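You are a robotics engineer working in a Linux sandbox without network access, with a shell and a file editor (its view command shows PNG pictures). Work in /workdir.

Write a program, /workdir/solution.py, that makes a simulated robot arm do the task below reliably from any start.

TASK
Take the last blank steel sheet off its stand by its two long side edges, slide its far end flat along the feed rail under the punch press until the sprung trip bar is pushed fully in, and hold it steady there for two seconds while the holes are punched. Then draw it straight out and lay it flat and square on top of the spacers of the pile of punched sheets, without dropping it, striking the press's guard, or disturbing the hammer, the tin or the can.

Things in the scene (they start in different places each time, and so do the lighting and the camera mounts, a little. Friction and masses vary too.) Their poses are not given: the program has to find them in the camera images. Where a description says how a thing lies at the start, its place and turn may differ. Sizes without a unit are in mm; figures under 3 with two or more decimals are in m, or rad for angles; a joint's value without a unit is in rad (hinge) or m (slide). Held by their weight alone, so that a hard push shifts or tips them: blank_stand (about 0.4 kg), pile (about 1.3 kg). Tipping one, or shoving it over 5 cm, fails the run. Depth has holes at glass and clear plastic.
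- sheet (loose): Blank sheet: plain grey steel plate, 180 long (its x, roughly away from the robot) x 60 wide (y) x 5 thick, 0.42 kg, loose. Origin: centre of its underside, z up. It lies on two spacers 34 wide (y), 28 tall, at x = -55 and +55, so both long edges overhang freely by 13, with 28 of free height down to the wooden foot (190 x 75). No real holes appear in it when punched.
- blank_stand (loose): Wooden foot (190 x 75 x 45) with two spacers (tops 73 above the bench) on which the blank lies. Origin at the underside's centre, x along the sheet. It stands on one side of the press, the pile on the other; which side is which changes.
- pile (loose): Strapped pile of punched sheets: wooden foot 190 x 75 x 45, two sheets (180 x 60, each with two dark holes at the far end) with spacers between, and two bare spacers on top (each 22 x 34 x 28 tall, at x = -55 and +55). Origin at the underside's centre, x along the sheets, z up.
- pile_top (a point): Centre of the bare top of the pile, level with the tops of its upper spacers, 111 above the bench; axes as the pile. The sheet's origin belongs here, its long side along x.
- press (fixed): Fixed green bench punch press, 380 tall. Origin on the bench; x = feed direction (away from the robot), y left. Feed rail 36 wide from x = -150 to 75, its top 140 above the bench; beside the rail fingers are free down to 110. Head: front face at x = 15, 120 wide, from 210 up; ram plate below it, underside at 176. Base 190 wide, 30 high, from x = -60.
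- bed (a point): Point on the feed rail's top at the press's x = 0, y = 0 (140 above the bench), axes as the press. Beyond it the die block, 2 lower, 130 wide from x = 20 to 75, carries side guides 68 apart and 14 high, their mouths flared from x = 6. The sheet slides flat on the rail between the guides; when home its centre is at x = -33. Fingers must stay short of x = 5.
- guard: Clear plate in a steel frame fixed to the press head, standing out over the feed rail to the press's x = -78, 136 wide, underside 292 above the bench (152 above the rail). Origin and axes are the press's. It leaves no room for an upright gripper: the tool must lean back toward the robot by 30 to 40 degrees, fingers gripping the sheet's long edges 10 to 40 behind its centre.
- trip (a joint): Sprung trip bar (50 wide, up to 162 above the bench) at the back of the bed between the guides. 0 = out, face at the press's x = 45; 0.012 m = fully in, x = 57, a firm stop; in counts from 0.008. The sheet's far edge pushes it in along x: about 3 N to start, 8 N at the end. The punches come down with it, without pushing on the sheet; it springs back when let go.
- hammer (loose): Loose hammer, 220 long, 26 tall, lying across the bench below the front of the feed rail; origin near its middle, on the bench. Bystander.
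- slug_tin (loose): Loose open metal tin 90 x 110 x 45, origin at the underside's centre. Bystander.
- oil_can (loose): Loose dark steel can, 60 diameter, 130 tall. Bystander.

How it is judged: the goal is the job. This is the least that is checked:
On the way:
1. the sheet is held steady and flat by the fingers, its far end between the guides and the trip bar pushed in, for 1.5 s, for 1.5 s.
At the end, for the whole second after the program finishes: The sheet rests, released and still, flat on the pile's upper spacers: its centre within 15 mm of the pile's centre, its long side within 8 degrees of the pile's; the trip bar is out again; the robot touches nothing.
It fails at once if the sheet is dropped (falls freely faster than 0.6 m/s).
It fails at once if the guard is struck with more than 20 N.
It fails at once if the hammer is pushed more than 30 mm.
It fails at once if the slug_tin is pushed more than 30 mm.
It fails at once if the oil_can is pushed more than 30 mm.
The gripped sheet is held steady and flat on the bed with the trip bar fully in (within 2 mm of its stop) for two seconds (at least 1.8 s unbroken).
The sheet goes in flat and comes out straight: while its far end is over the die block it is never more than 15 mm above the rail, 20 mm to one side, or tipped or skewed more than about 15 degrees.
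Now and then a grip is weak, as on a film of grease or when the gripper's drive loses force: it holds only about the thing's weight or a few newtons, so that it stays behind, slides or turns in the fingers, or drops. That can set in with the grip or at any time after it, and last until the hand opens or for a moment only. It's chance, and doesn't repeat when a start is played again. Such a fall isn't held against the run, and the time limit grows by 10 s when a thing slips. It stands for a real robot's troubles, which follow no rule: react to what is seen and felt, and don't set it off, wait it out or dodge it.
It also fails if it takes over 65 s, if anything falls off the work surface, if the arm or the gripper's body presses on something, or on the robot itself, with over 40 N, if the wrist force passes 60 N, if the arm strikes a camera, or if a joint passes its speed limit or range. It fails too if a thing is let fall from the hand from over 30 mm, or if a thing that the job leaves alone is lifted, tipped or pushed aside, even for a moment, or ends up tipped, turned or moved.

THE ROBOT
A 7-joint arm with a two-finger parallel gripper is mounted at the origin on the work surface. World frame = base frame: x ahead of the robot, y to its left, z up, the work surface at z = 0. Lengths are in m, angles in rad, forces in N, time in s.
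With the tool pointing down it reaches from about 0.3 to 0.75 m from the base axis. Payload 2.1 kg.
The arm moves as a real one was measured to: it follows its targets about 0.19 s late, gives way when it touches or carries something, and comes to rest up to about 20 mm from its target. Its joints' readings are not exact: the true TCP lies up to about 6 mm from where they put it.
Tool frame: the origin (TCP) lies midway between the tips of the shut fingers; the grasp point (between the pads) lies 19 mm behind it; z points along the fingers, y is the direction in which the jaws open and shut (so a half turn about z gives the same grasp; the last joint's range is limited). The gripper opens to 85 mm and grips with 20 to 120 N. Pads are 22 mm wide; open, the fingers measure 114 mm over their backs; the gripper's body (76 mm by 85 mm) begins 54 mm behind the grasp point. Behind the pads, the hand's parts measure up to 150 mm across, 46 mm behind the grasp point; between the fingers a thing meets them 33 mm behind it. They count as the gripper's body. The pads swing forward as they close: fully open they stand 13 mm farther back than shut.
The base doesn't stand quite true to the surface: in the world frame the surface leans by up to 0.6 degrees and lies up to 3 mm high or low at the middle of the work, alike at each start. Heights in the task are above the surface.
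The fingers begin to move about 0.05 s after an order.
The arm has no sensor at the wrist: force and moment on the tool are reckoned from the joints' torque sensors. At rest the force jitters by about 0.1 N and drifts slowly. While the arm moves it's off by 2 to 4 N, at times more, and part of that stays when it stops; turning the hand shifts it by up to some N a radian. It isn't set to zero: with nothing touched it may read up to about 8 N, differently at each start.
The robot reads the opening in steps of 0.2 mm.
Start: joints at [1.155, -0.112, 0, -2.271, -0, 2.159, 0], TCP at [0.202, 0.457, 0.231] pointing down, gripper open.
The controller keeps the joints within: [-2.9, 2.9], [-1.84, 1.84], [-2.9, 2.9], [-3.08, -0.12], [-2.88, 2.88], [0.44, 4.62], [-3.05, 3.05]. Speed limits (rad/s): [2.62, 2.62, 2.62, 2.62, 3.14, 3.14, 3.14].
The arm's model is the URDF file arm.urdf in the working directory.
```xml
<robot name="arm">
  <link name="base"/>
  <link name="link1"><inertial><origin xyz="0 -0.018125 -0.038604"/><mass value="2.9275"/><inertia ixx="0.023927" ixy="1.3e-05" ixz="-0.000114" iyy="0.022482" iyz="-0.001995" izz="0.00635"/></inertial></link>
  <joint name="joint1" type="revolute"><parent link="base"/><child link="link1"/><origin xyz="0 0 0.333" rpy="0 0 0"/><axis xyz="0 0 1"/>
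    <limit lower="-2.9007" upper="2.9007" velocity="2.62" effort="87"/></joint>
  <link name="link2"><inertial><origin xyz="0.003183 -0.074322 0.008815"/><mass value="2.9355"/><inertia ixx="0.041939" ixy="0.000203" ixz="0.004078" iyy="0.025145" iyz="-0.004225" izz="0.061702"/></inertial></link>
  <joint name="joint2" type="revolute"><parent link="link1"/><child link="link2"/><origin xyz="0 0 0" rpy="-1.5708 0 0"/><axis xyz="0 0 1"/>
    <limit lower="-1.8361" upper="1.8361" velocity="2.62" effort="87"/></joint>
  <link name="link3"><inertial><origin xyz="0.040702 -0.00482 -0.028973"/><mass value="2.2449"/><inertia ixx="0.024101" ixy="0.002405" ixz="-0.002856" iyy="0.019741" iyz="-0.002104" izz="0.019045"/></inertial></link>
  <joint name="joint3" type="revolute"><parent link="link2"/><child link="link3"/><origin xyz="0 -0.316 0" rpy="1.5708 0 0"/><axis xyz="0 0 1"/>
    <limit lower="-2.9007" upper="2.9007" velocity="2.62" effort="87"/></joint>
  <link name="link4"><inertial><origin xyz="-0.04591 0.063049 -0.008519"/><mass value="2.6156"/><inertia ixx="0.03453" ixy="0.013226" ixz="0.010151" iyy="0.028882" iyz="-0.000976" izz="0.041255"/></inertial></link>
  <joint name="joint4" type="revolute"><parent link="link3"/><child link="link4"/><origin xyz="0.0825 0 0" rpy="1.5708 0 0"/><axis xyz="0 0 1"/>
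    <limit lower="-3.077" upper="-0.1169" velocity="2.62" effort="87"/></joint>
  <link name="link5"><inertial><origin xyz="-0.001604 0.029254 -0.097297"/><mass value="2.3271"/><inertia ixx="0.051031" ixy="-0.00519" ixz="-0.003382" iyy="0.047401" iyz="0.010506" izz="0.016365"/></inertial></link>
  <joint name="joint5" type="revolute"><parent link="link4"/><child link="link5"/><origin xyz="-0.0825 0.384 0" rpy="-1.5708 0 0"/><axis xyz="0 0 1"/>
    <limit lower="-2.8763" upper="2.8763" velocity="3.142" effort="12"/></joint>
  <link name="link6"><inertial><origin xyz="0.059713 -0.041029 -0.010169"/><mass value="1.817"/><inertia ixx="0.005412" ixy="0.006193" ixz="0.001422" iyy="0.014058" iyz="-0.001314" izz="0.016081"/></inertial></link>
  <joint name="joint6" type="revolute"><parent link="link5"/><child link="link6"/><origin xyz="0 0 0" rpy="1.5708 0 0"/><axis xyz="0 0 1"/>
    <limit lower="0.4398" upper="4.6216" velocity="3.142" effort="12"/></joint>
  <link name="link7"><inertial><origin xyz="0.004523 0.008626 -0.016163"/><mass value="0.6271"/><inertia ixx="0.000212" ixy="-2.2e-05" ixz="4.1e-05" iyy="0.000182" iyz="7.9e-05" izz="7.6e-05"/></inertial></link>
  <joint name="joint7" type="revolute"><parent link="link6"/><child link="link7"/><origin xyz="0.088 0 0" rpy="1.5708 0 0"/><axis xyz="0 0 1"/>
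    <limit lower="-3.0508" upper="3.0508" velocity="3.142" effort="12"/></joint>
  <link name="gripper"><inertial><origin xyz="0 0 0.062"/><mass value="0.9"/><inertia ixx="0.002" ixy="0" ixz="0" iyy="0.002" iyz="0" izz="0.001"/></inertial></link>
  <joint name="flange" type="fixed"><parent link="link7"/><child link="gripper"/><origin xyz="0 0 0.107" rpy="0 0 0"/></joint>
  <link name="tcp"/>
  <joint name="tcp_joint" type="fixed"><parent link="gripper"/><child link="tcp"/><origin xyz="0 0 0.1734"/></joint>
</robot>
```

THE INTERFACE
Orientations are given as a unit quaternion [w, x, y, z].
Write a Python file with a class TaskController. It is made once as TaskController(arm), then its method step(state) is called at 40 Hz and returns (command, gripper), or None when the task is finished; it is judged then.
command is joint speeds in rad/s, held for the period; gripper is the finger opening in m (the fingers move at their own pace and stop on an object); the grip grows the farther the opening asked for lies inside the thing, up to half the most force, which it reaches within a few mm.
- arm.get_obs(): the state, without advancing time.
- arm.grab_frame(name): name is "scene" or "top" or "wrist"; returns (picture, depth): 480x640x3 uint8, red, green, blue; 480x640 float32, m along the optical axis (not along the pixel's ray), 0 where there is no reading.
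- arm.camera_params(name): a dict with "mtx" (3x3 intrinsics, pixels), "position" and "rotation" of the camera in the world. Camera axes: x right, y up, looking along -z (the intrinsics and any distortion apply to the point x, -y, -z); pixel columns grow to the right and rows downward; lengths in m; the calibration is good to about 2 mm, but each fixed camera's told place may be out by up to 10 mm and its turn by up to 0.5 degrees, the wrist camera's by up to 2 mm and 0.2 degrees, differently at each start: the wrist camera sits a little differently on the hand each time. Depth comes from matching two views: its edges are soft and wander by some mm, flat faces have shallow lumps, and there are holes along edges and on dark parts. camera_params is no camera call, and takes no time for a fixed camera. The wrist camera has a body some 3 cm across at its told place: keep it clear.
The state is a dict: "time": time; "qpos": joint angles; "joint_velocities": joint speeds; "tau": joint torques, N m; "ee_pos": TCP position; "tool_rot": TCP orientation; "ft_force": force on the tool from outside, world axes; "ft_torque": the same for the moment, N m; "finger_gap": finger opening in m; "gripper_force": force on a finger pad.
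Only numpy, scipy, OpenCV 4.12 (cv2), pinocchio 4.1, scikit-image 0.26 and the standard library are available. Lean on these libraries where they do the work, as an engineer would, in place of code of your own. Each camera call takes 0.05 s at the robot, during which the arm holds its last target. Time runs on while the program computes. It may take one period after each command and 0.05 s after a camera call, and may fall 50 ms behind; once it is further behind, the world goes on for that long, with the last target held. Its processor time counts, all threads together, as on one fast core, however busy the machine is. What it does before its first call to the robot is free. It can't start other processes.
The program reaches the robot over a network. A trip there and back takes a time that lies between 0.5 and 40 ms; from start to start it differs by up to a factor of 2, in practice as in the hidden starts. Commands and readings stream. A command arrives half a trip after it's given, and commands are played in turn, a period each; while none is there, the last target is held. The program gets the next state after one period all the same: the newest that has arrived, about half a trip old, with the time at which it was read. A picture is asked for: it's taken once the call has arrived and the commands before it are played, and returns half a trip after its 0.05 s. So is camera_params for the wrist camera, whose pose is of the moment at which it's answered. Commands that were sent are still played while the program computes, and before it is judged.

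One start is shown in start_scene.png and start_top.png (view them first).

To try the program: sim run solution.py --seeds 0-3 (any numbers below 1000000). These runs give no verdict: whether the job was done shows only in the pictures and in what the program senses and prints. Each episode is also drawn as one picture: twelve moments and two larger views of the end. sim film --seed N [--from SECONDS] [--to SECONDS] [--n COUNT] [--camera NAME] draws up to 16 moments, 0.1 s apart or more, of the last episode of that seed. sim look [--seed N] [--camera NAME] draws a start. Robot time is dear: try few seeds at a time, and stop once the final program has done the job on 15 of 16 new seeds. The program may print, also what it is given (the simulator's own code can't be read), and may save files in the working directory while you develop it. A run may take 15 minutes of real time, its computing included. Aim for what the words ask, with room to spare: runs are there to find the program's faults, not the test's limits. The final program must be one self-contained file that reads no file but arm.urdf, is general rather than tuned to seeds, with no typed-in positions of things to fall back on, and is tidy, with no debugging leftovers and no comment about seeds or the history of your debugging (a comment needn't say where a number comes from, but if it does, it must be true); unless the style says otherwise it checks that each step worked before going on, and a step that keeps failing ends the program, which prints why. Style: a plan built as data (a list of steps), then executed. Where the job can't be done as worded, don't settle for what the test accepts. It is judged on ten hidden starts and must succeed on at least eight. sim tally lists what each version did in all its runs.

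View /workdir/start_scene.png

View /workdir/start_top.png

```bash
cd /workdir; ls -la; sim --help; sim run --help; sim film --help; sim look --help; nproc; python3 -V
```

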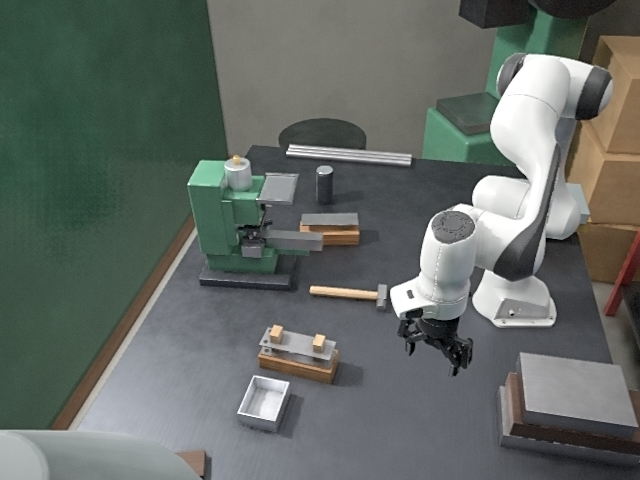

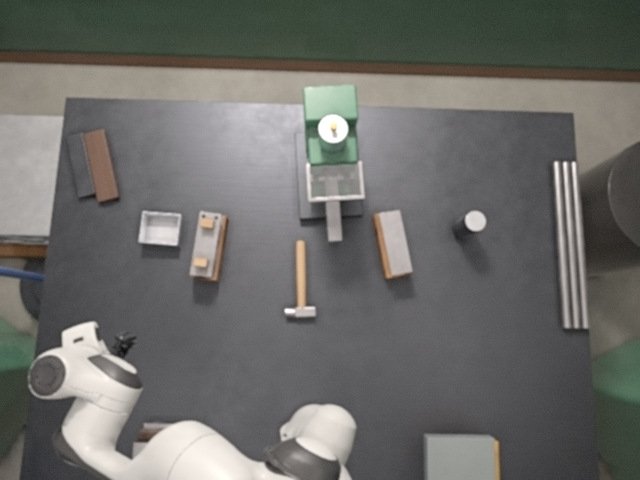

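```text
total 756
drwxr-xr-x  3 agent agent   4096 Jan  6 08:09 .
drwxr-xr-x 23 root  root    4096 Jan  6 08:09 ..
-rw-r--r--  1 agent agent   3548 Jan  1  1970 arm.urdf
drwxr-xr-x  2 agent agent   4096 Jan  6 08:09 pics
-rw-r--r--  1 agent agent 395478 Jan  1  1970 start_scene.png
-rw-r--r--  1 agent agent 358383 Jan  1  1970 start_top.png
usage: sim [-h] {run,look,film,tally} ...

positional arguments:
  {run,look,film,tally}

options:
  -h, --help            show this help message and exit
usage: sim run [-h] [--seeds SEEDS] [--film] program

positional arguments:
  program

options:
  -h, --help     show this help message and exit
  --seeds SEEDS
  --film
usage: sim film [-h] [--seed SEED] [--from START] [--to STOP] [--n N]
                [--camera CAMERA]

options:
  -h, --help       show this help message and exit
  --seed SEED
  --from START
  --to STOP
  --n N
  --camera CAMERA
usage: sim look [-h] [--seed SEED] [--camera CAMERA]

options:
  -h, --help       show this help message and exit
  --seed SEED
  --camera CAMERA
4
Python 3.13.15
```

```bash
cd /workdir; for s in 1 2 3; do sim look --seed $s --camera top; done; sim look --seed 1 --camera wrist; sim look --seed 1 --camera scene; sim tally; ls pics
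```

```text
picture: /workdir/pics/look_1.png
picture: /workdir/pics/look_2.png
picture: /workdir/pics/look_3.png
picture: /workdir/pics/look_4.png
picture: /workdir/pics/look_5.png
no runs yet
look_1.png
look_2.png
look_3.png
look_4.png
look_5.png
```

```bash
cd /workdir; python3 -c "
import cv2,numpy as np
I=[cv2.imread(f'pics/look_{i}.png') for i in range(1,6)]
print([i.shape for i in I])
I.append(I[0]*0)
cv2.imwrite('m.png',np.vstack([np.hstack(I[:3]),np.hstack(I[3:])]))"
```

View /workdir/m.png

```text
[(480, 640, 3), (480, 640, 3), (480, 640, 3), (480, 640, 3), (480, 640, 3)]
```

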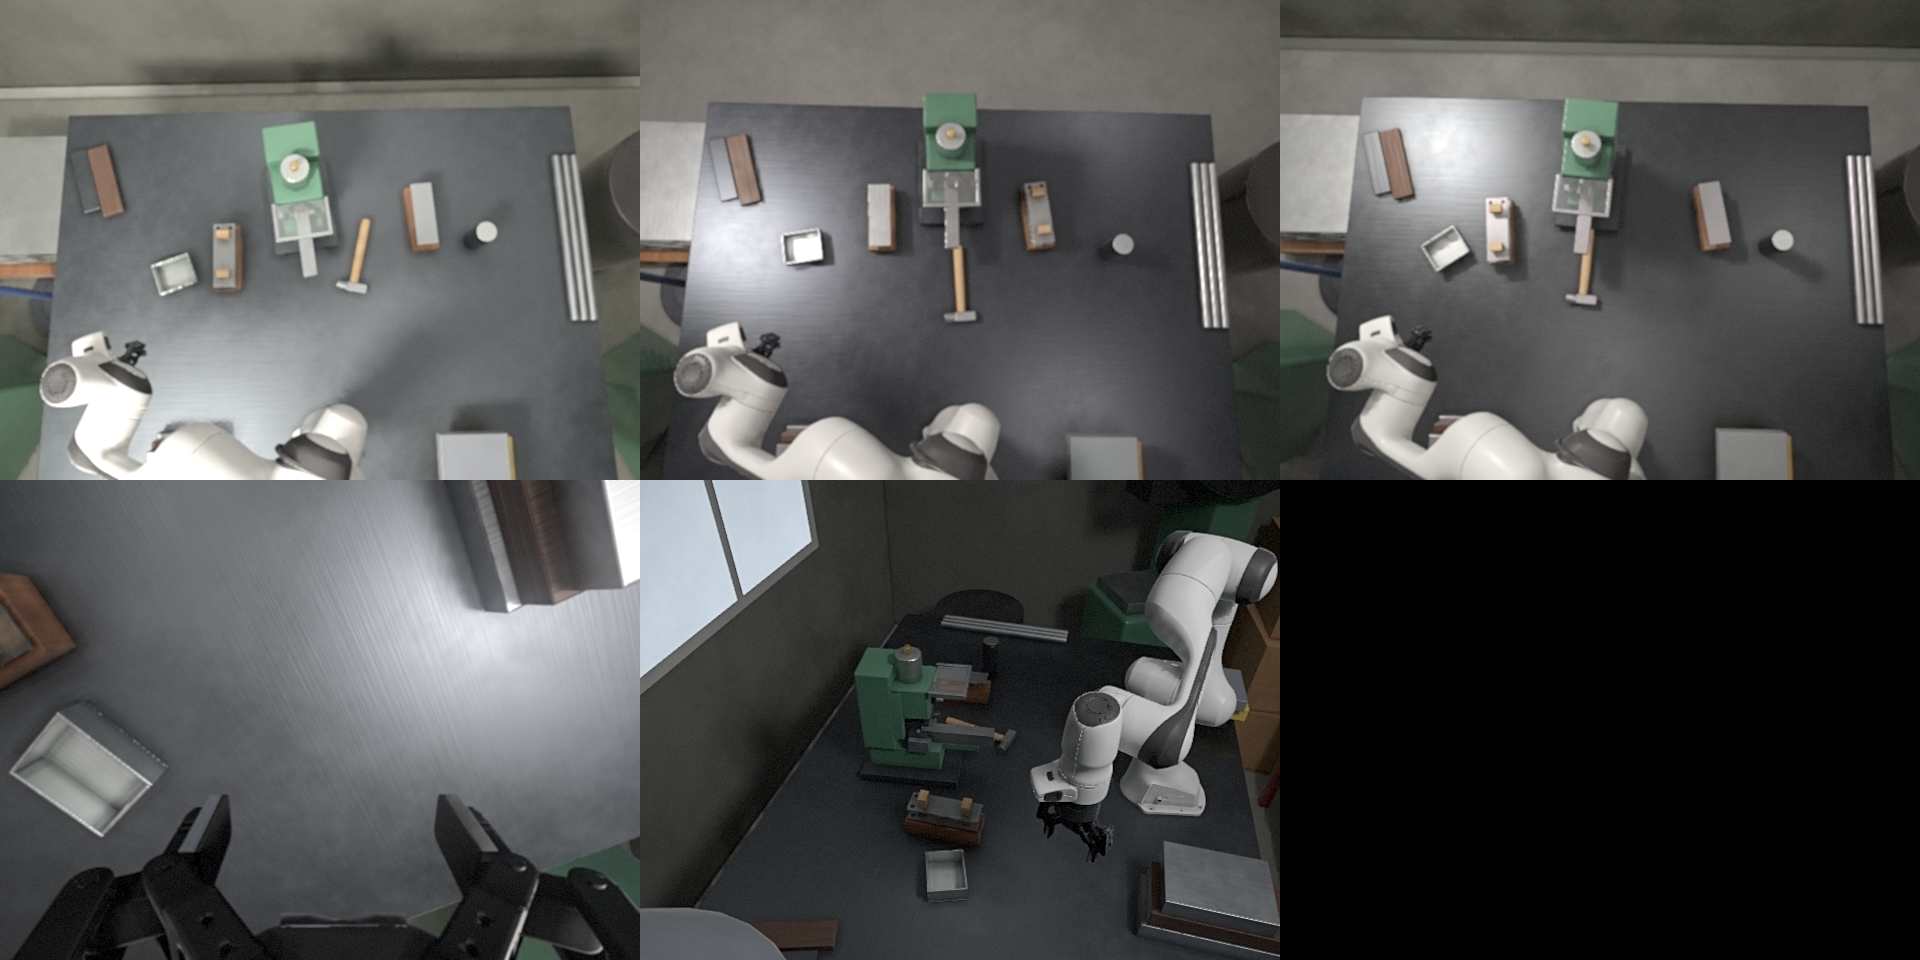

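```bash
cd /workdir; mkdir -p dev data; cat > dev/dump.py <<'E'
import numpy as np, pickle, time
class TaskController:
    def __init__(s, arm):
        s.arm=arm
    def step(s, st):
        d={'st':st}
        for n in ('top','scene','wrist'):
            d[n]=(s.arm.grab_frame(n), s.arm.camera_params(n))
            print(n,d[n][1])
        print(st)
        pickle.dump(d,open(f'/workdir/data/start_{time.time():.0f}_{np.random.randint(1000)}.pkl','wb'))
        return None
E
sim run dev/dump.py --seeds 0-3; ls data
```

```text
seed 0: ran (1.51 s)
  peaks (forces smoothed over 0.04 s; joint_speed as a share of its limit): {'wrist_N': 0.03, 'joint_speed': 0.0}
  printed:
    top {'mtx': array([[491.52604637,   0.        , 322.05665085],
           [  0.        , 491.52604637, 236.03559381],
           [  0.        ,   0.        ,   1.        ]]), 'position': array([0.29447946, 0.00267296, 1.43130305]), 'rotation': array([-0.70062717, -0.0637173 ,  0.06747448,  0.70746651])}
    scene {'mtx': array([[543.43187625,   0.        , 319.90599606],
           [  0.        , 543.43187625, 254.29483798],
           [  0.        ,   0.        ,   1.        ]]), 'position': array([0.24011619, 1.1704736 , 1.12004691]), 'rotation': array([-0.11414605, -0.04566667,  0.41348852,  0.90217098])}
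    wrist {'mtx': array([[359.7111579,   0.       , 318.2498753],
           [  0.       , 359.7111579, 240.4780721],
           [  0.       ,   0.       ,   1.       ]]), 'position': array([0.17277269, 0.37791601, 0.37058986]), 'rotation': array([ 0.20337977, -0.0338703 , -0.15867682,  0.9655626 ])}
    {'time': 0.0, 'qpos': array([ 1.15498445e+00, -1.04067723e-01,  2.99771961e-05, -2.27013303e+00,
           -1.38854426e-07,  2.15925286e+00,  2.96289943e-05]), 'joint_velocities': array([-0.00084223, -0.00049095, -0.00042339, -0.0003713 ,  0.00038271,
            0.00163011, -0.00033768]), 'tau': array([  0.40773694, -29.17703166,   0.28502787,  23.90334568,
             0.84731802,   2.23153068,  -0.17671526]), 'ee_pos': array([0.20176194, 0.45696735, 0.22785642]), 'tool_rot': array([ 0.00186097,  0.83782941,  0.5459215 , -0.00285291]), 'ft_force': array([ 1.63024649,  1.87414162, -3.05886227]), 'ft_torque': array([ 0.2207732 , -0.39913026, -0.12941281]), 'gripper_force': 0.0, 'finger_gap': 0.08541}
seed 1: ran (1.53 s)
  peaks (forces smoothed over 0.04 s; joint_speed as a share of its limit): {'wrist_N': 0.03, 'joint_speed': 0.0}
  printed:
    top {'mtx': array([[491.52604637,   0.        , 322.05665085],
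           [  0.        , 491.52604637, 236.03559381],
           [  0.        ,   0.        ,   1.        ]]), 'position': array([0.27210456, 0.01481928, 1.44924119]), 'rotation': array([-0.69670364, -0.06898582,  0.06724453,  0.71086086])}
    scene {'mtx': array([[543.43187625,   0.        , 319.90599606],
           [  0.        , 543.43187625, 254.29483798],
           [  0.        ,   0.        ,   1.        ]]), 'position': array([0.24445585, 1.1500779 , 1.07789456]), 'rotation': array([-0.11765368, -0.05030046,  0.41591191,  0.90035813])}
    wrist {'mtx': array([[359.7111579,   0.       , 318.2498753],
           [  0.       , 359.7111579, 240.4780721],
           [  0.       ,   0.       ,   1.       ]]), 'position': array([0.17277353, 0.37791587, 0.37058616]), 'rotation': array([ 0.20337974, -0.03387026, -0.15867672,  0.96556263])}
    {'time': 0.0, 'qpos': array([ 1.15500340e+00, -1.04050359e-01,  3.55343252e-06, -2.27015189e+00,
            5.21353919e-06,  2.15930298e+00, -7.82182735e-06]), 'joint_velocities': array([-0.00072671, -0.00019755,  0.00108391,  0.00031216,  0.00048188,
            0.00103043, -0.00011134]), 'tau': array([  0.57438593, -28.20680506,   0.48420283,  24.63599528,
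             0.63729437,   3.05919731,  -0.1965423 ]), 'ee_pos': array([0.20176582, 0.45697021, 0.22784357]), 'tool_rot': array([ 0.00185411,  0.83782202,  0.54593288, -0.00284909]), 'ft_force': array([-0.06879256, -2.68446067, -0.81299219]), 'ft_torque': array([-0.11577194,  0.03186457, -0.13982341]), 'gripper_force': 0.0, 'finger_gap': 0.08541}
seed 2: ran (1.5 s)
  peaks (forces smoothed over 0.04 s; joint_speed as a share of its limit): {'wrist_N': 0.03, 'joint_speed': 0.0}
  printed:
    top {'mtx': array([[491.52604637,   0.        , 322.05665085],
           [  0.        , 491.52604637, 236.03559381],
           [  0.        ,   0.        ,   1.        ]]), 'position': array([0.28708297, 0.0298963 , 1.45890059]), 'rotation': array([ 0.70955723,  0.05864152, -0.07636396, -0.69803886])}
    scene {'mtx': array([[543.43187625,   0.        , 319.90599606],
           [  0.        , 543.43187625, 254.29483798],
           [  0.        ,   0.        ,   1.        ]]), 'position': array([0.258063  , 1.17978839, 1.10173842]), 'rotation': array([-0.09487351, -0.054927  ,  0.41785897,  0.90187356])}
    wrist {'mtx': array([[359.7111579,   0.       , 318.2498753],
           [  0.       , 359.7111579, 240.4780721],
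           [  0.       ,   0.       ,   1.       ]]), 'position': array([0.17277445, 0.37791127, 0.37058078]), 'rotation': array([ 0.20337955, -0.03387025, -0.15867665,  0.96556268])}
    {'time': 0.0, 'qpos': array([ 1.15502890e+00, -1.04049710e-01,  1.57396016e-05, -2.27013480e+00,
           -1.54007233e-05,  2.15931818e+00,  4.80544779e-06]), 'joint_velocities': array([ 0.00044029,  0.00011767,  0.00070436, -0.00094726,  0.00038435,
            0.00062731, -0.00035555]), 'tau': array([ -0.06226805, -29.22277821,  -0.147851  ,  24.82705814,
             0.47006678,   2.83205566,  -0.08672101]), 'ee_pos': array([0.20175688, 0.45698675, 0.22785225]), 'tool_rot': array([ 0.00185324,  0.8378121 ,  0.54594819, -0.00283077]), 'ft_force': array([-0.13314694, -0.28480626, -2.86395807]), 'ft_torque': array([ 0.12509822,  0.19307778, -0.02876348]), 'gripper_force': 0.0, 'finger_gap': 0.08541}
seed 3: ran (1.51 s)
  peaks (forces smoothed over 0.04 s; joint_speed as a share of its limit): {'wrist_N': 0.03, 'joint_speed': 0.0}
  printed:
    top {'mtx': array([[491.52604637,   0.        , 322.05665085],
           [  0.        , 491.52604637, 236.03559381],
           [  0.        ,   0.        ,   1.        ]]), 'position': array([0.29964755, 0.01334731, 1.45897119]), 'rotation': array([ 0.71293684,  0.05787982, -0.05750904, -0.69646515])}
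    scene {'mtx': array([[543.43187625,   0.        , 319.90599606],
           [  0.        , 543.43187625, 254.29483798],
           [  0.        ,   0.        ,   1.        ]]), 'position': array([0.25859531, 1.16525669, 1.10335236]), 'rotation': array([-0.10888454, -0.05110636,  0.41851734,  0.9002086 ])}
    wrist {'mtx': array([[359.7111579,   0.       , 318.2498753],
           [  0.       , 359.7111579, 240.4780721],
           [  0.       ,   0.       ,   1.       ]]), 'position': array([0.1727731 , 0.37791412, 0.37058765]), 'rotation': array([ 0.20337977, -0.0338703 , -0.15867682,  0.9655626 ])}
    {'time': 0.0, 'qpos': array([ 1.15501053e+00, -1.04053119e-01, -3.18489908e-06, -2.27013695e+00,
            3.07146624e-05,  2.15929300e+00,  1.07800864e-05]), 'joint_velocities': array([ 2.79045161e-05,  2.73593589e-04,  7.49971543e-05, -7.63317244e-04,
            1.59408129e-06, -4.99621747e-05, -4.58579632e-04]), 'tau': array([  0.36226314, -27.16084019,   0.24543307,  22.53631704,
             0.73773383,   2.25860328,  -0.07360542]), 'ee_pos': array([0.20176282, 0.45697578, 0.22785082]), 'tool_rot': array([ 0.00184287,  0.83783088,  0.54591931, -0.00285181]), 'ft_force': array([1.15755867, 0.59105985, 1.27166336]), 'ft_torque': array([ 0.07496533, -0.11137769, -0.03249048]), 'gripper_force': 0.0, 'finger_gap': 0.08541}
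4 run
start_1799223039_551.pkl
start_1799223040_287.pkl
start_1799223040_39.pkl
start_1799223041_572.pkl
```

```bash
cd /workdir; cat > dev/u.py <<'E'
import numpy as np, pickle, glob, cv2
from scipy.spatial.transform import Rotation as Rot
def rot(q): return Rot.from_quat(q,scalar_first=True).as_matrix()
def cloud(depth,p):
    K=p['mtx']; v,u=np.mgrid[:480,:640]
    c=np.stack([(u-K[0,2])/K[0,0]*depth,-(v-K[1,2])/K[1,1]*depth,-depth],-1)
    return c@rot(p['rotation']).T+p['position']
def cm(z,lo,hi,valid):
    im=cv2.applyColorMap((np.clip((z-lo)/(hi-lo),0,1)*255).astype(np.uint8),cv2.COLORMAP_TURBO); im[~valid]=0; return im
E
cat > dev/v1.py <<'E'
from u import *
rows=[]
for f in sorted(glob.glob('../data/start*'))[:4]:
    d=pickle.load(open(f,'rb'))
    (im,D),p=d['top']; P=cloud(D,p)
    a=cv2.resize(im[70:330,130:530,::-1],None,fx=2,fy=2); b=cv2.resize(cm(P[...,2],-.02,.2,D>0)[70:330,130:530],None,fx=2,fy=2,interpolation=0)
    rows.append(np.hstack([a,b]))
cv2.imwrite('../m.png',np.vstack(rows[:3]))
st=d['st'];p=d['wrist'][1];R=rot(st['tool_rot'])
print(R.T@(p['position']-st['ee_pos']));print(R.T@rot(p['rotation']));print(R)
(im,D),p=d['wrist']; P=cloud(D,p)
(im2,D2),p=d['scene']; P2=cloud(D2,p)
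cv2.imwrite('../m2.png',np.vstack([np.hstack([im[...,::-1],cm(P[...,2],-.02,.1,D>0)]),np.hstack([im2[...,::-1],cm(P2[...,2],-.02,.4,D2>0)])]))
print(D[D>0].min())
E
cd dev; python3 v1.py
```

View /workdir/m.png

View /workdir/m2.png

```text
[-0.08499539  0.00541285 -0.1421577 ]
[[-4.65983503e-04 -9.45145734e-01 -3.26648625e-01]
 [-9.99999518e-01  7.22722825e-04 -6.64613594e-04]
 [ 8.64233120e-04  3.26648157e-01 -9.45145615e-01]]
[[ 4.03923163e-01  9.14788787e-01 -2.74860714e-03]
 [ 9.14767550e-01 -4.03932514e-01 -6.23328320e-03]
 [-6.81238937e-03  3.43084595e-06 -9.99976795e-01]]
0.06844912
```

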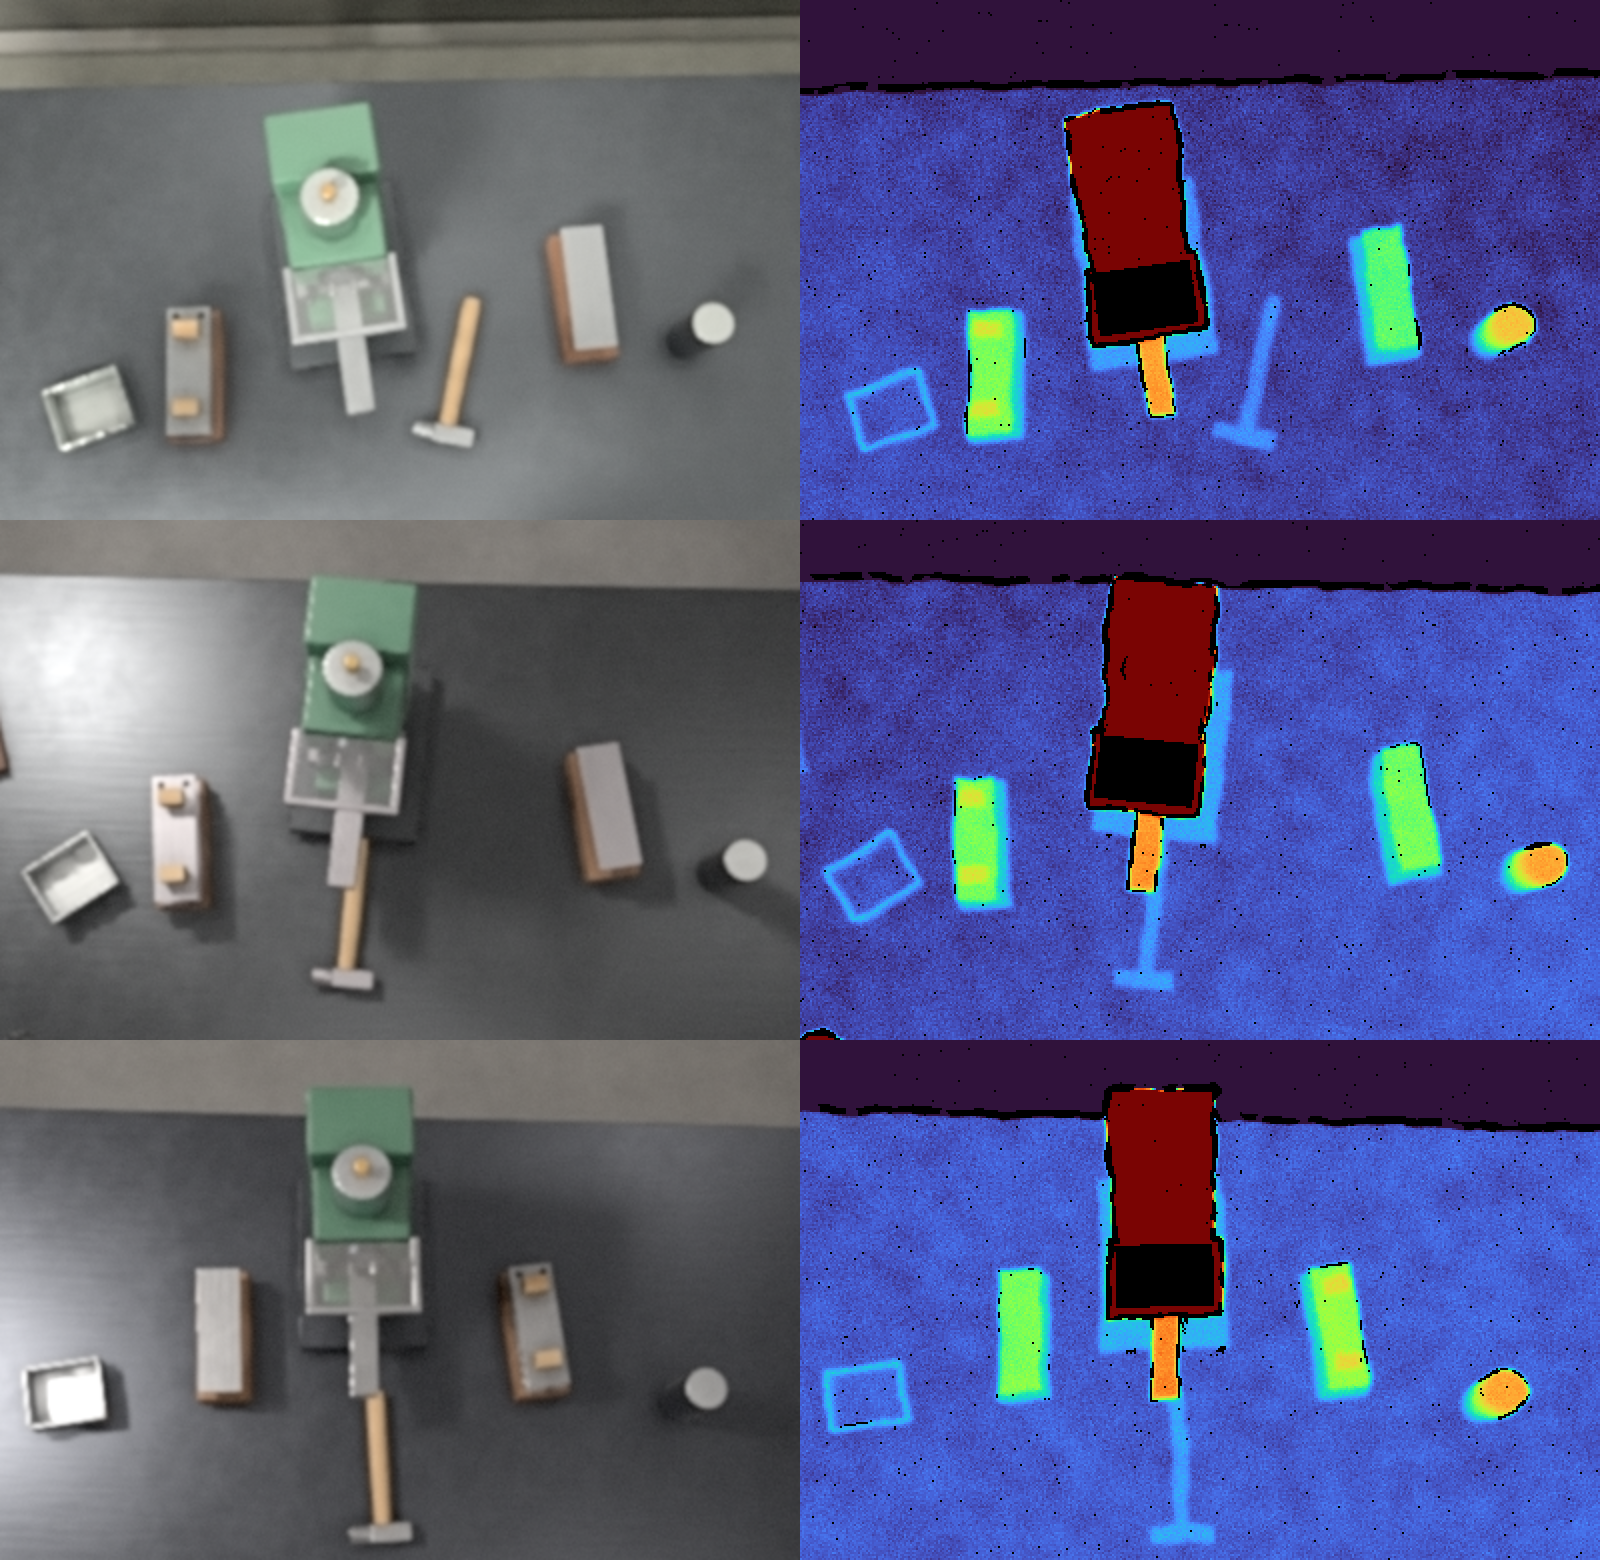

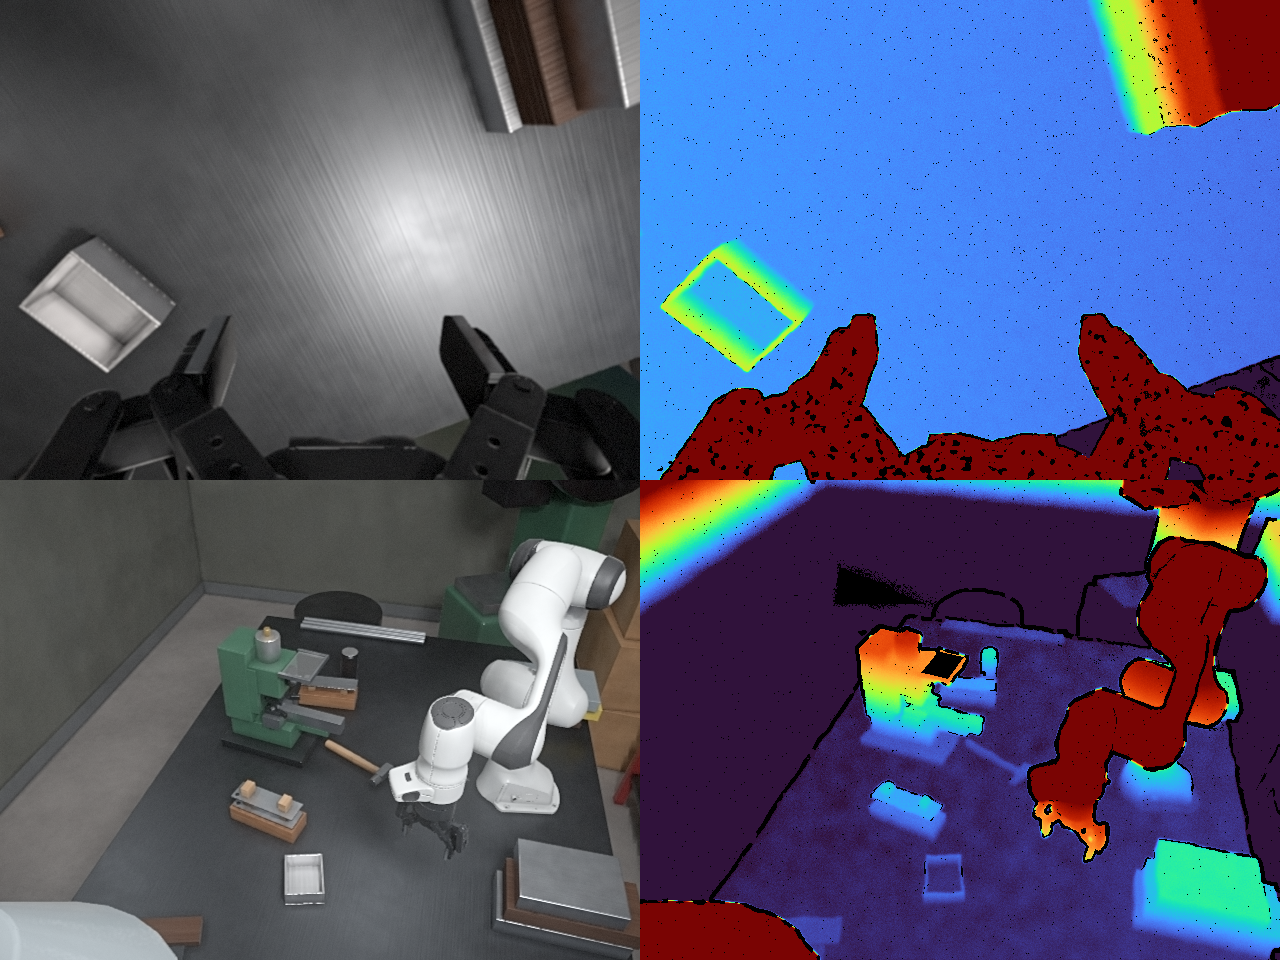

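```bash
cd /workdir/dev; cat > coarse.py <<'E'
from u import *
from scipy import ndimage
def fit_plane(p,tols):
    keep=np.ones(len(p),bool); A=np.c_[p[:,:2],np.ones(len(p))]
    c=np.array([0,0,np.median(p[:,2])])
    for t in tols:
        keep=abs(A@c-p[:,2])<t
        c=np.linalg.lstsq(A[keep],p[keep,2],rcond=None)[0]
    return c
def rect(xy):
    (cx,cy),(a,b),ang=cv2.minAreaRect(xy.astype(np.float32))
    ang=np.radians(ang)
    if a<b: a,b,ang=b,a,ang+np.pi/2
    return np.array([cx,cy]),a,b,(ang+np.pi/2)%np.pi-np.pi/2
def survey(im,D,p):
    P=cloud(D,p); ok=(D>0)&(P[...,0]>.25)&(P[...,0]<1.0)&(abs(P[...,1])<.6)
    c=fit_plane(P[ok&(abs(P[...,2])<.04)][::7],(.02,.01,.006))
    h=P[...,2]-P[...,:2]@c[:2]-c[2]
    hs=cv2.medianBlur(np.where(ok,h,0).astype(np.float32),3)
    print('plane',c)
    for lo,hi in((.062,.125),(.125,.155),(.27,.42)):
        m=ndimage.binary_opening((hs>lo)&(hs<hi)&ok,np.ones((3,3)))
        L,n=ndimage.label(m)
        for i in range(1,n+1):
            k=L==i
            if k.sum()<60: continue
            cc,a,b,ang=rect(P[k][:,:2])
            print(lo,k.sum(),cc.round(3),round(a,3),round(b,3),round(np.degrees(ang),1),np.percentile(hs[k],[10,50,95]).round(3))
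if __name__=='__main__':
  for f in sorted(glob.glob('../data/start*')):
    d=pickle.load(open(f,'rb'));(im,D),p=d['top'];survey(im,D,p)
    (im,D),p=d['wrist'];P=cloud(D,p);print('wristplane',fit_plane(P[(D>0)&(abs(P[...,2])<.03)],(.01,.005,.003)))
E
python3 coarse.py
cat > ik.py <<'E'
import pinocchio as pin, numpy as np
from scipy.spatial.transform import Rotation as Rot
m=pin.buildModelFromUrdf('../arm.urdf');d=m.createData();f=m.getFrameId('tcp')
q0=np.array([0,-.1,0,-2.3,0,2.6,0])
def ik(p,R):
    q=q0.copy()
    for i in range(200):
        J=pin.computeFrameJacobian(m,d,q,f,pin.LOCAL_WORLD_ALIGNED);pin.framesForwardKinematics(m,d,q);T=d.oMf[f]
        e=np.r_[p-T.translation,pin.log3(R@T.rotation.T)]
        Ji=J.T@np.linalg.inv(J@J.T+1e-4*np.eye(6))
        q=q+.5*Ji@e+.2*(np.eye(7)-Ji@J)@(q0-q)
    return q.round(2),np.abs(e).max().round(4)
def R(yaw,lean): return Rot.from_euler('ZYX',[yaw,-lean,180],degrees=True).as_matrix()
for p,y in [((.55,0,.13),0),((.45,0,.14),0),((.40,0,.16),0),((.36,0,.2),0),((.45,.28,.07),-10),((.45,.28,.07),15),((.45,-.25,.07),15),((.42,-.2,.2),15),((.42,0,.15),10)]:
    print(p,y,ik(np.array(p),R(y,36)))
E
python3 ik.py
```

```text
plane [-0.00786239  0.00461943 -0.00066675]
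0.062 1209 [ 0.603 -0.282] 0.18 0.062 3.3 [0.072 0.078 0.082]
0.062 1344 [0.492 0.292] 0.18 0.068 2.1 [0.074 0.083 0.109]
0.062 175 [ 0.53  -0.425] 0.054 0.039 29.8 [0.071 0.099 0.124]
0.125 205 [ 0.535 -0.435] 0.048 0.04 -64.8 [0.127 0.129 0.131]
0.125 387 [0.47  0.056] 0.099 0.03 8.9 [0.135 0.14  0.143]
0.27 3794 [0.685 0.082] 0.207 0.132 6.3 [0.298 0.339 0.37 ]
0.27 132 [0.497 0.095] 0.077 0.03 71.7 [0.288 0.3   0.303]
0.27 62 [0.254 0.449] 0.04 0.008 88.4 [0.294 0.327 0.342]
wristplane [ 0.00971878 -0.00268628 -0.00153811]
plane [-0.00611707 -0.00897519  0.00257097]
0.062 1213 [ 0.604 -0.305] 0.182 0.064 10.8 [0.071 0.076 0.08 ]
0.062 1244 [0.542 0.319] 0.181 0.063 3.7 [0.074 0.083 0.11 ]
0.062 182 [ 0.511 -0.464] 0.058 0.032 25.3 [0.071 0.097 0.122]
0.125 409 [0.518 0.069] 0.098 0.033 -5.6 [0.134 0.14  0.142]
0.125 234 [ 0.514 -0.475] 0.048 0.043 -86.9 [0.126 0.13  0.132]
0.27 3808 [0.735 0.053] 0.207 0.128 -2.8 [0.299 0.34  0.372]
0.27 114 [0.544 0.045] 0.074 0.008 85.2 [0.284 0.302 0.305]
0.27 116 [0.258 0.429] 0.041 0.015 90.0 [0.299 0.331 0.345]
wristplane [ 0.01040813 -0.00283188 -0.00160447]
plane [-0.00073574 -0.00164274  0.00348899]
0.062 1244 [ 0.629 -0.228] 0.185 0.063 8.0 [0.074 0.084 0.107]
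0.062 1206 [0.612 0.235] 0.185 0.06 2.4 [0.071 0.077 0.08 ]
0.062 162 [ 0.519 -0.43 ] 0.055 0.027 26.5 [0.068 0.095 0.124]
0.125 427 [0.566 0.025] 0.11 0.031 0.9 [0.132 0.139 0.143]
0.125 255 [ 0.527 -0.445] 0.05 0.046 89.5 [0.127 0.129 0.132]
0.27 3701 [0.781 0.036] 0.214 0.128 2.1 [0.298 0.339 0.371]
0.27 154 [0.59  0.034] 0.122 0.011 -89.6 [0.289 0.301 0.304]
0.27 142 [0.267 0.434] 0.034 0.024 32.7 [0.293 0.328 0.345]
wristplane [ 0.00702617 -0.00254938 -0.00235345]
plane [-0.00631927 -0.00166601  0.00124502]
0.062 1290 [0.614 0.285] 0.184 0.064 -12.8 [0.075 0.083 0.11 ]
0.062 1256 [ 0.577 -0.277] 0.183 0.061 3.2 [0.072 0.078 0.081]
0.062 152 [ 0.524 -0.385] 0.054 0.023 39.1 [0.07  0.097 0.122]
0.125 405 [ 0.527 -0.015] 0.1 0.031 -7.4 [0.135 0.141 0.144]
0.125 236 [ 0.535 -0.396] 0.047 0.044 49.0 [0.127 0.129 0.131]
0.27 3858 [ 0.74  -0.044] 0.205 0.13 -9.5 [0.298 0.34  0.371]
0.27 84 [ 0.556 -0.001] 0.055 0.006 82.2 [0.294 0.302 0.306]
0.27 204 [0.263 0.44 ] 0.044 0.024 74.4 [0.294 0.328 0.345]
wristplane [ 0.01141958 -0.00366028 -0.00032166]
(0.55, 0, 0.13) 0 (array([ 0.  ,  0.09, -0.  , -2.72,  0.  ,  3.43, -0.  ]), np.float64(0.0001))
(0.45, 0, 0.14) 0 (array([-0.  , -0.18,  0.  , -3.03,  0.  ,  3.47, -0.  ]), np.float64(0.0001))
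(0.4, 0, 0.16) 0 (array([-0.  , -0.46,  0.  , -3.19,  0.  ,  3.35, -0.  ]), np.float64(0.0001))
(0.36, 0, 0.2) 0 (array([-0.  , -0.94, -0.  , -3.29, -0.  ,  2.98, -0.  ]), np.float64(0.0003))
(0.45, 0.28, 0.07) -10 (array([-1.15, -0.64,  2.03, -2.61,  0.4 ,  3.18,  0.82]), np.float64(0.0007))
(0.45, 0.28, 0.07) 15 (array([-1.45, -0.5 ,  2.04, -2.71, -0.36,  3.56,  0.89]), np.float64(0.0008))
(0.45, -0.25, 0.07) 15 (array([ 1.13, -0.66, -1.99, -2.64, -0.43,  3.15, -0.85]), np.float64(0.0007))
(0.42, -0.2, 0.2) 15 (array([ 0.32, -0.61, -1.02, -2.83, -0.01,  2.87, -0.96]), np.float64(0.0003))
(0.42, 0, 0.15) 10 (array([ 0.28, -0.35, -0.49, -3.11, -0.29,  3.39, -0.1 ]), np.float64(0.0002))
```

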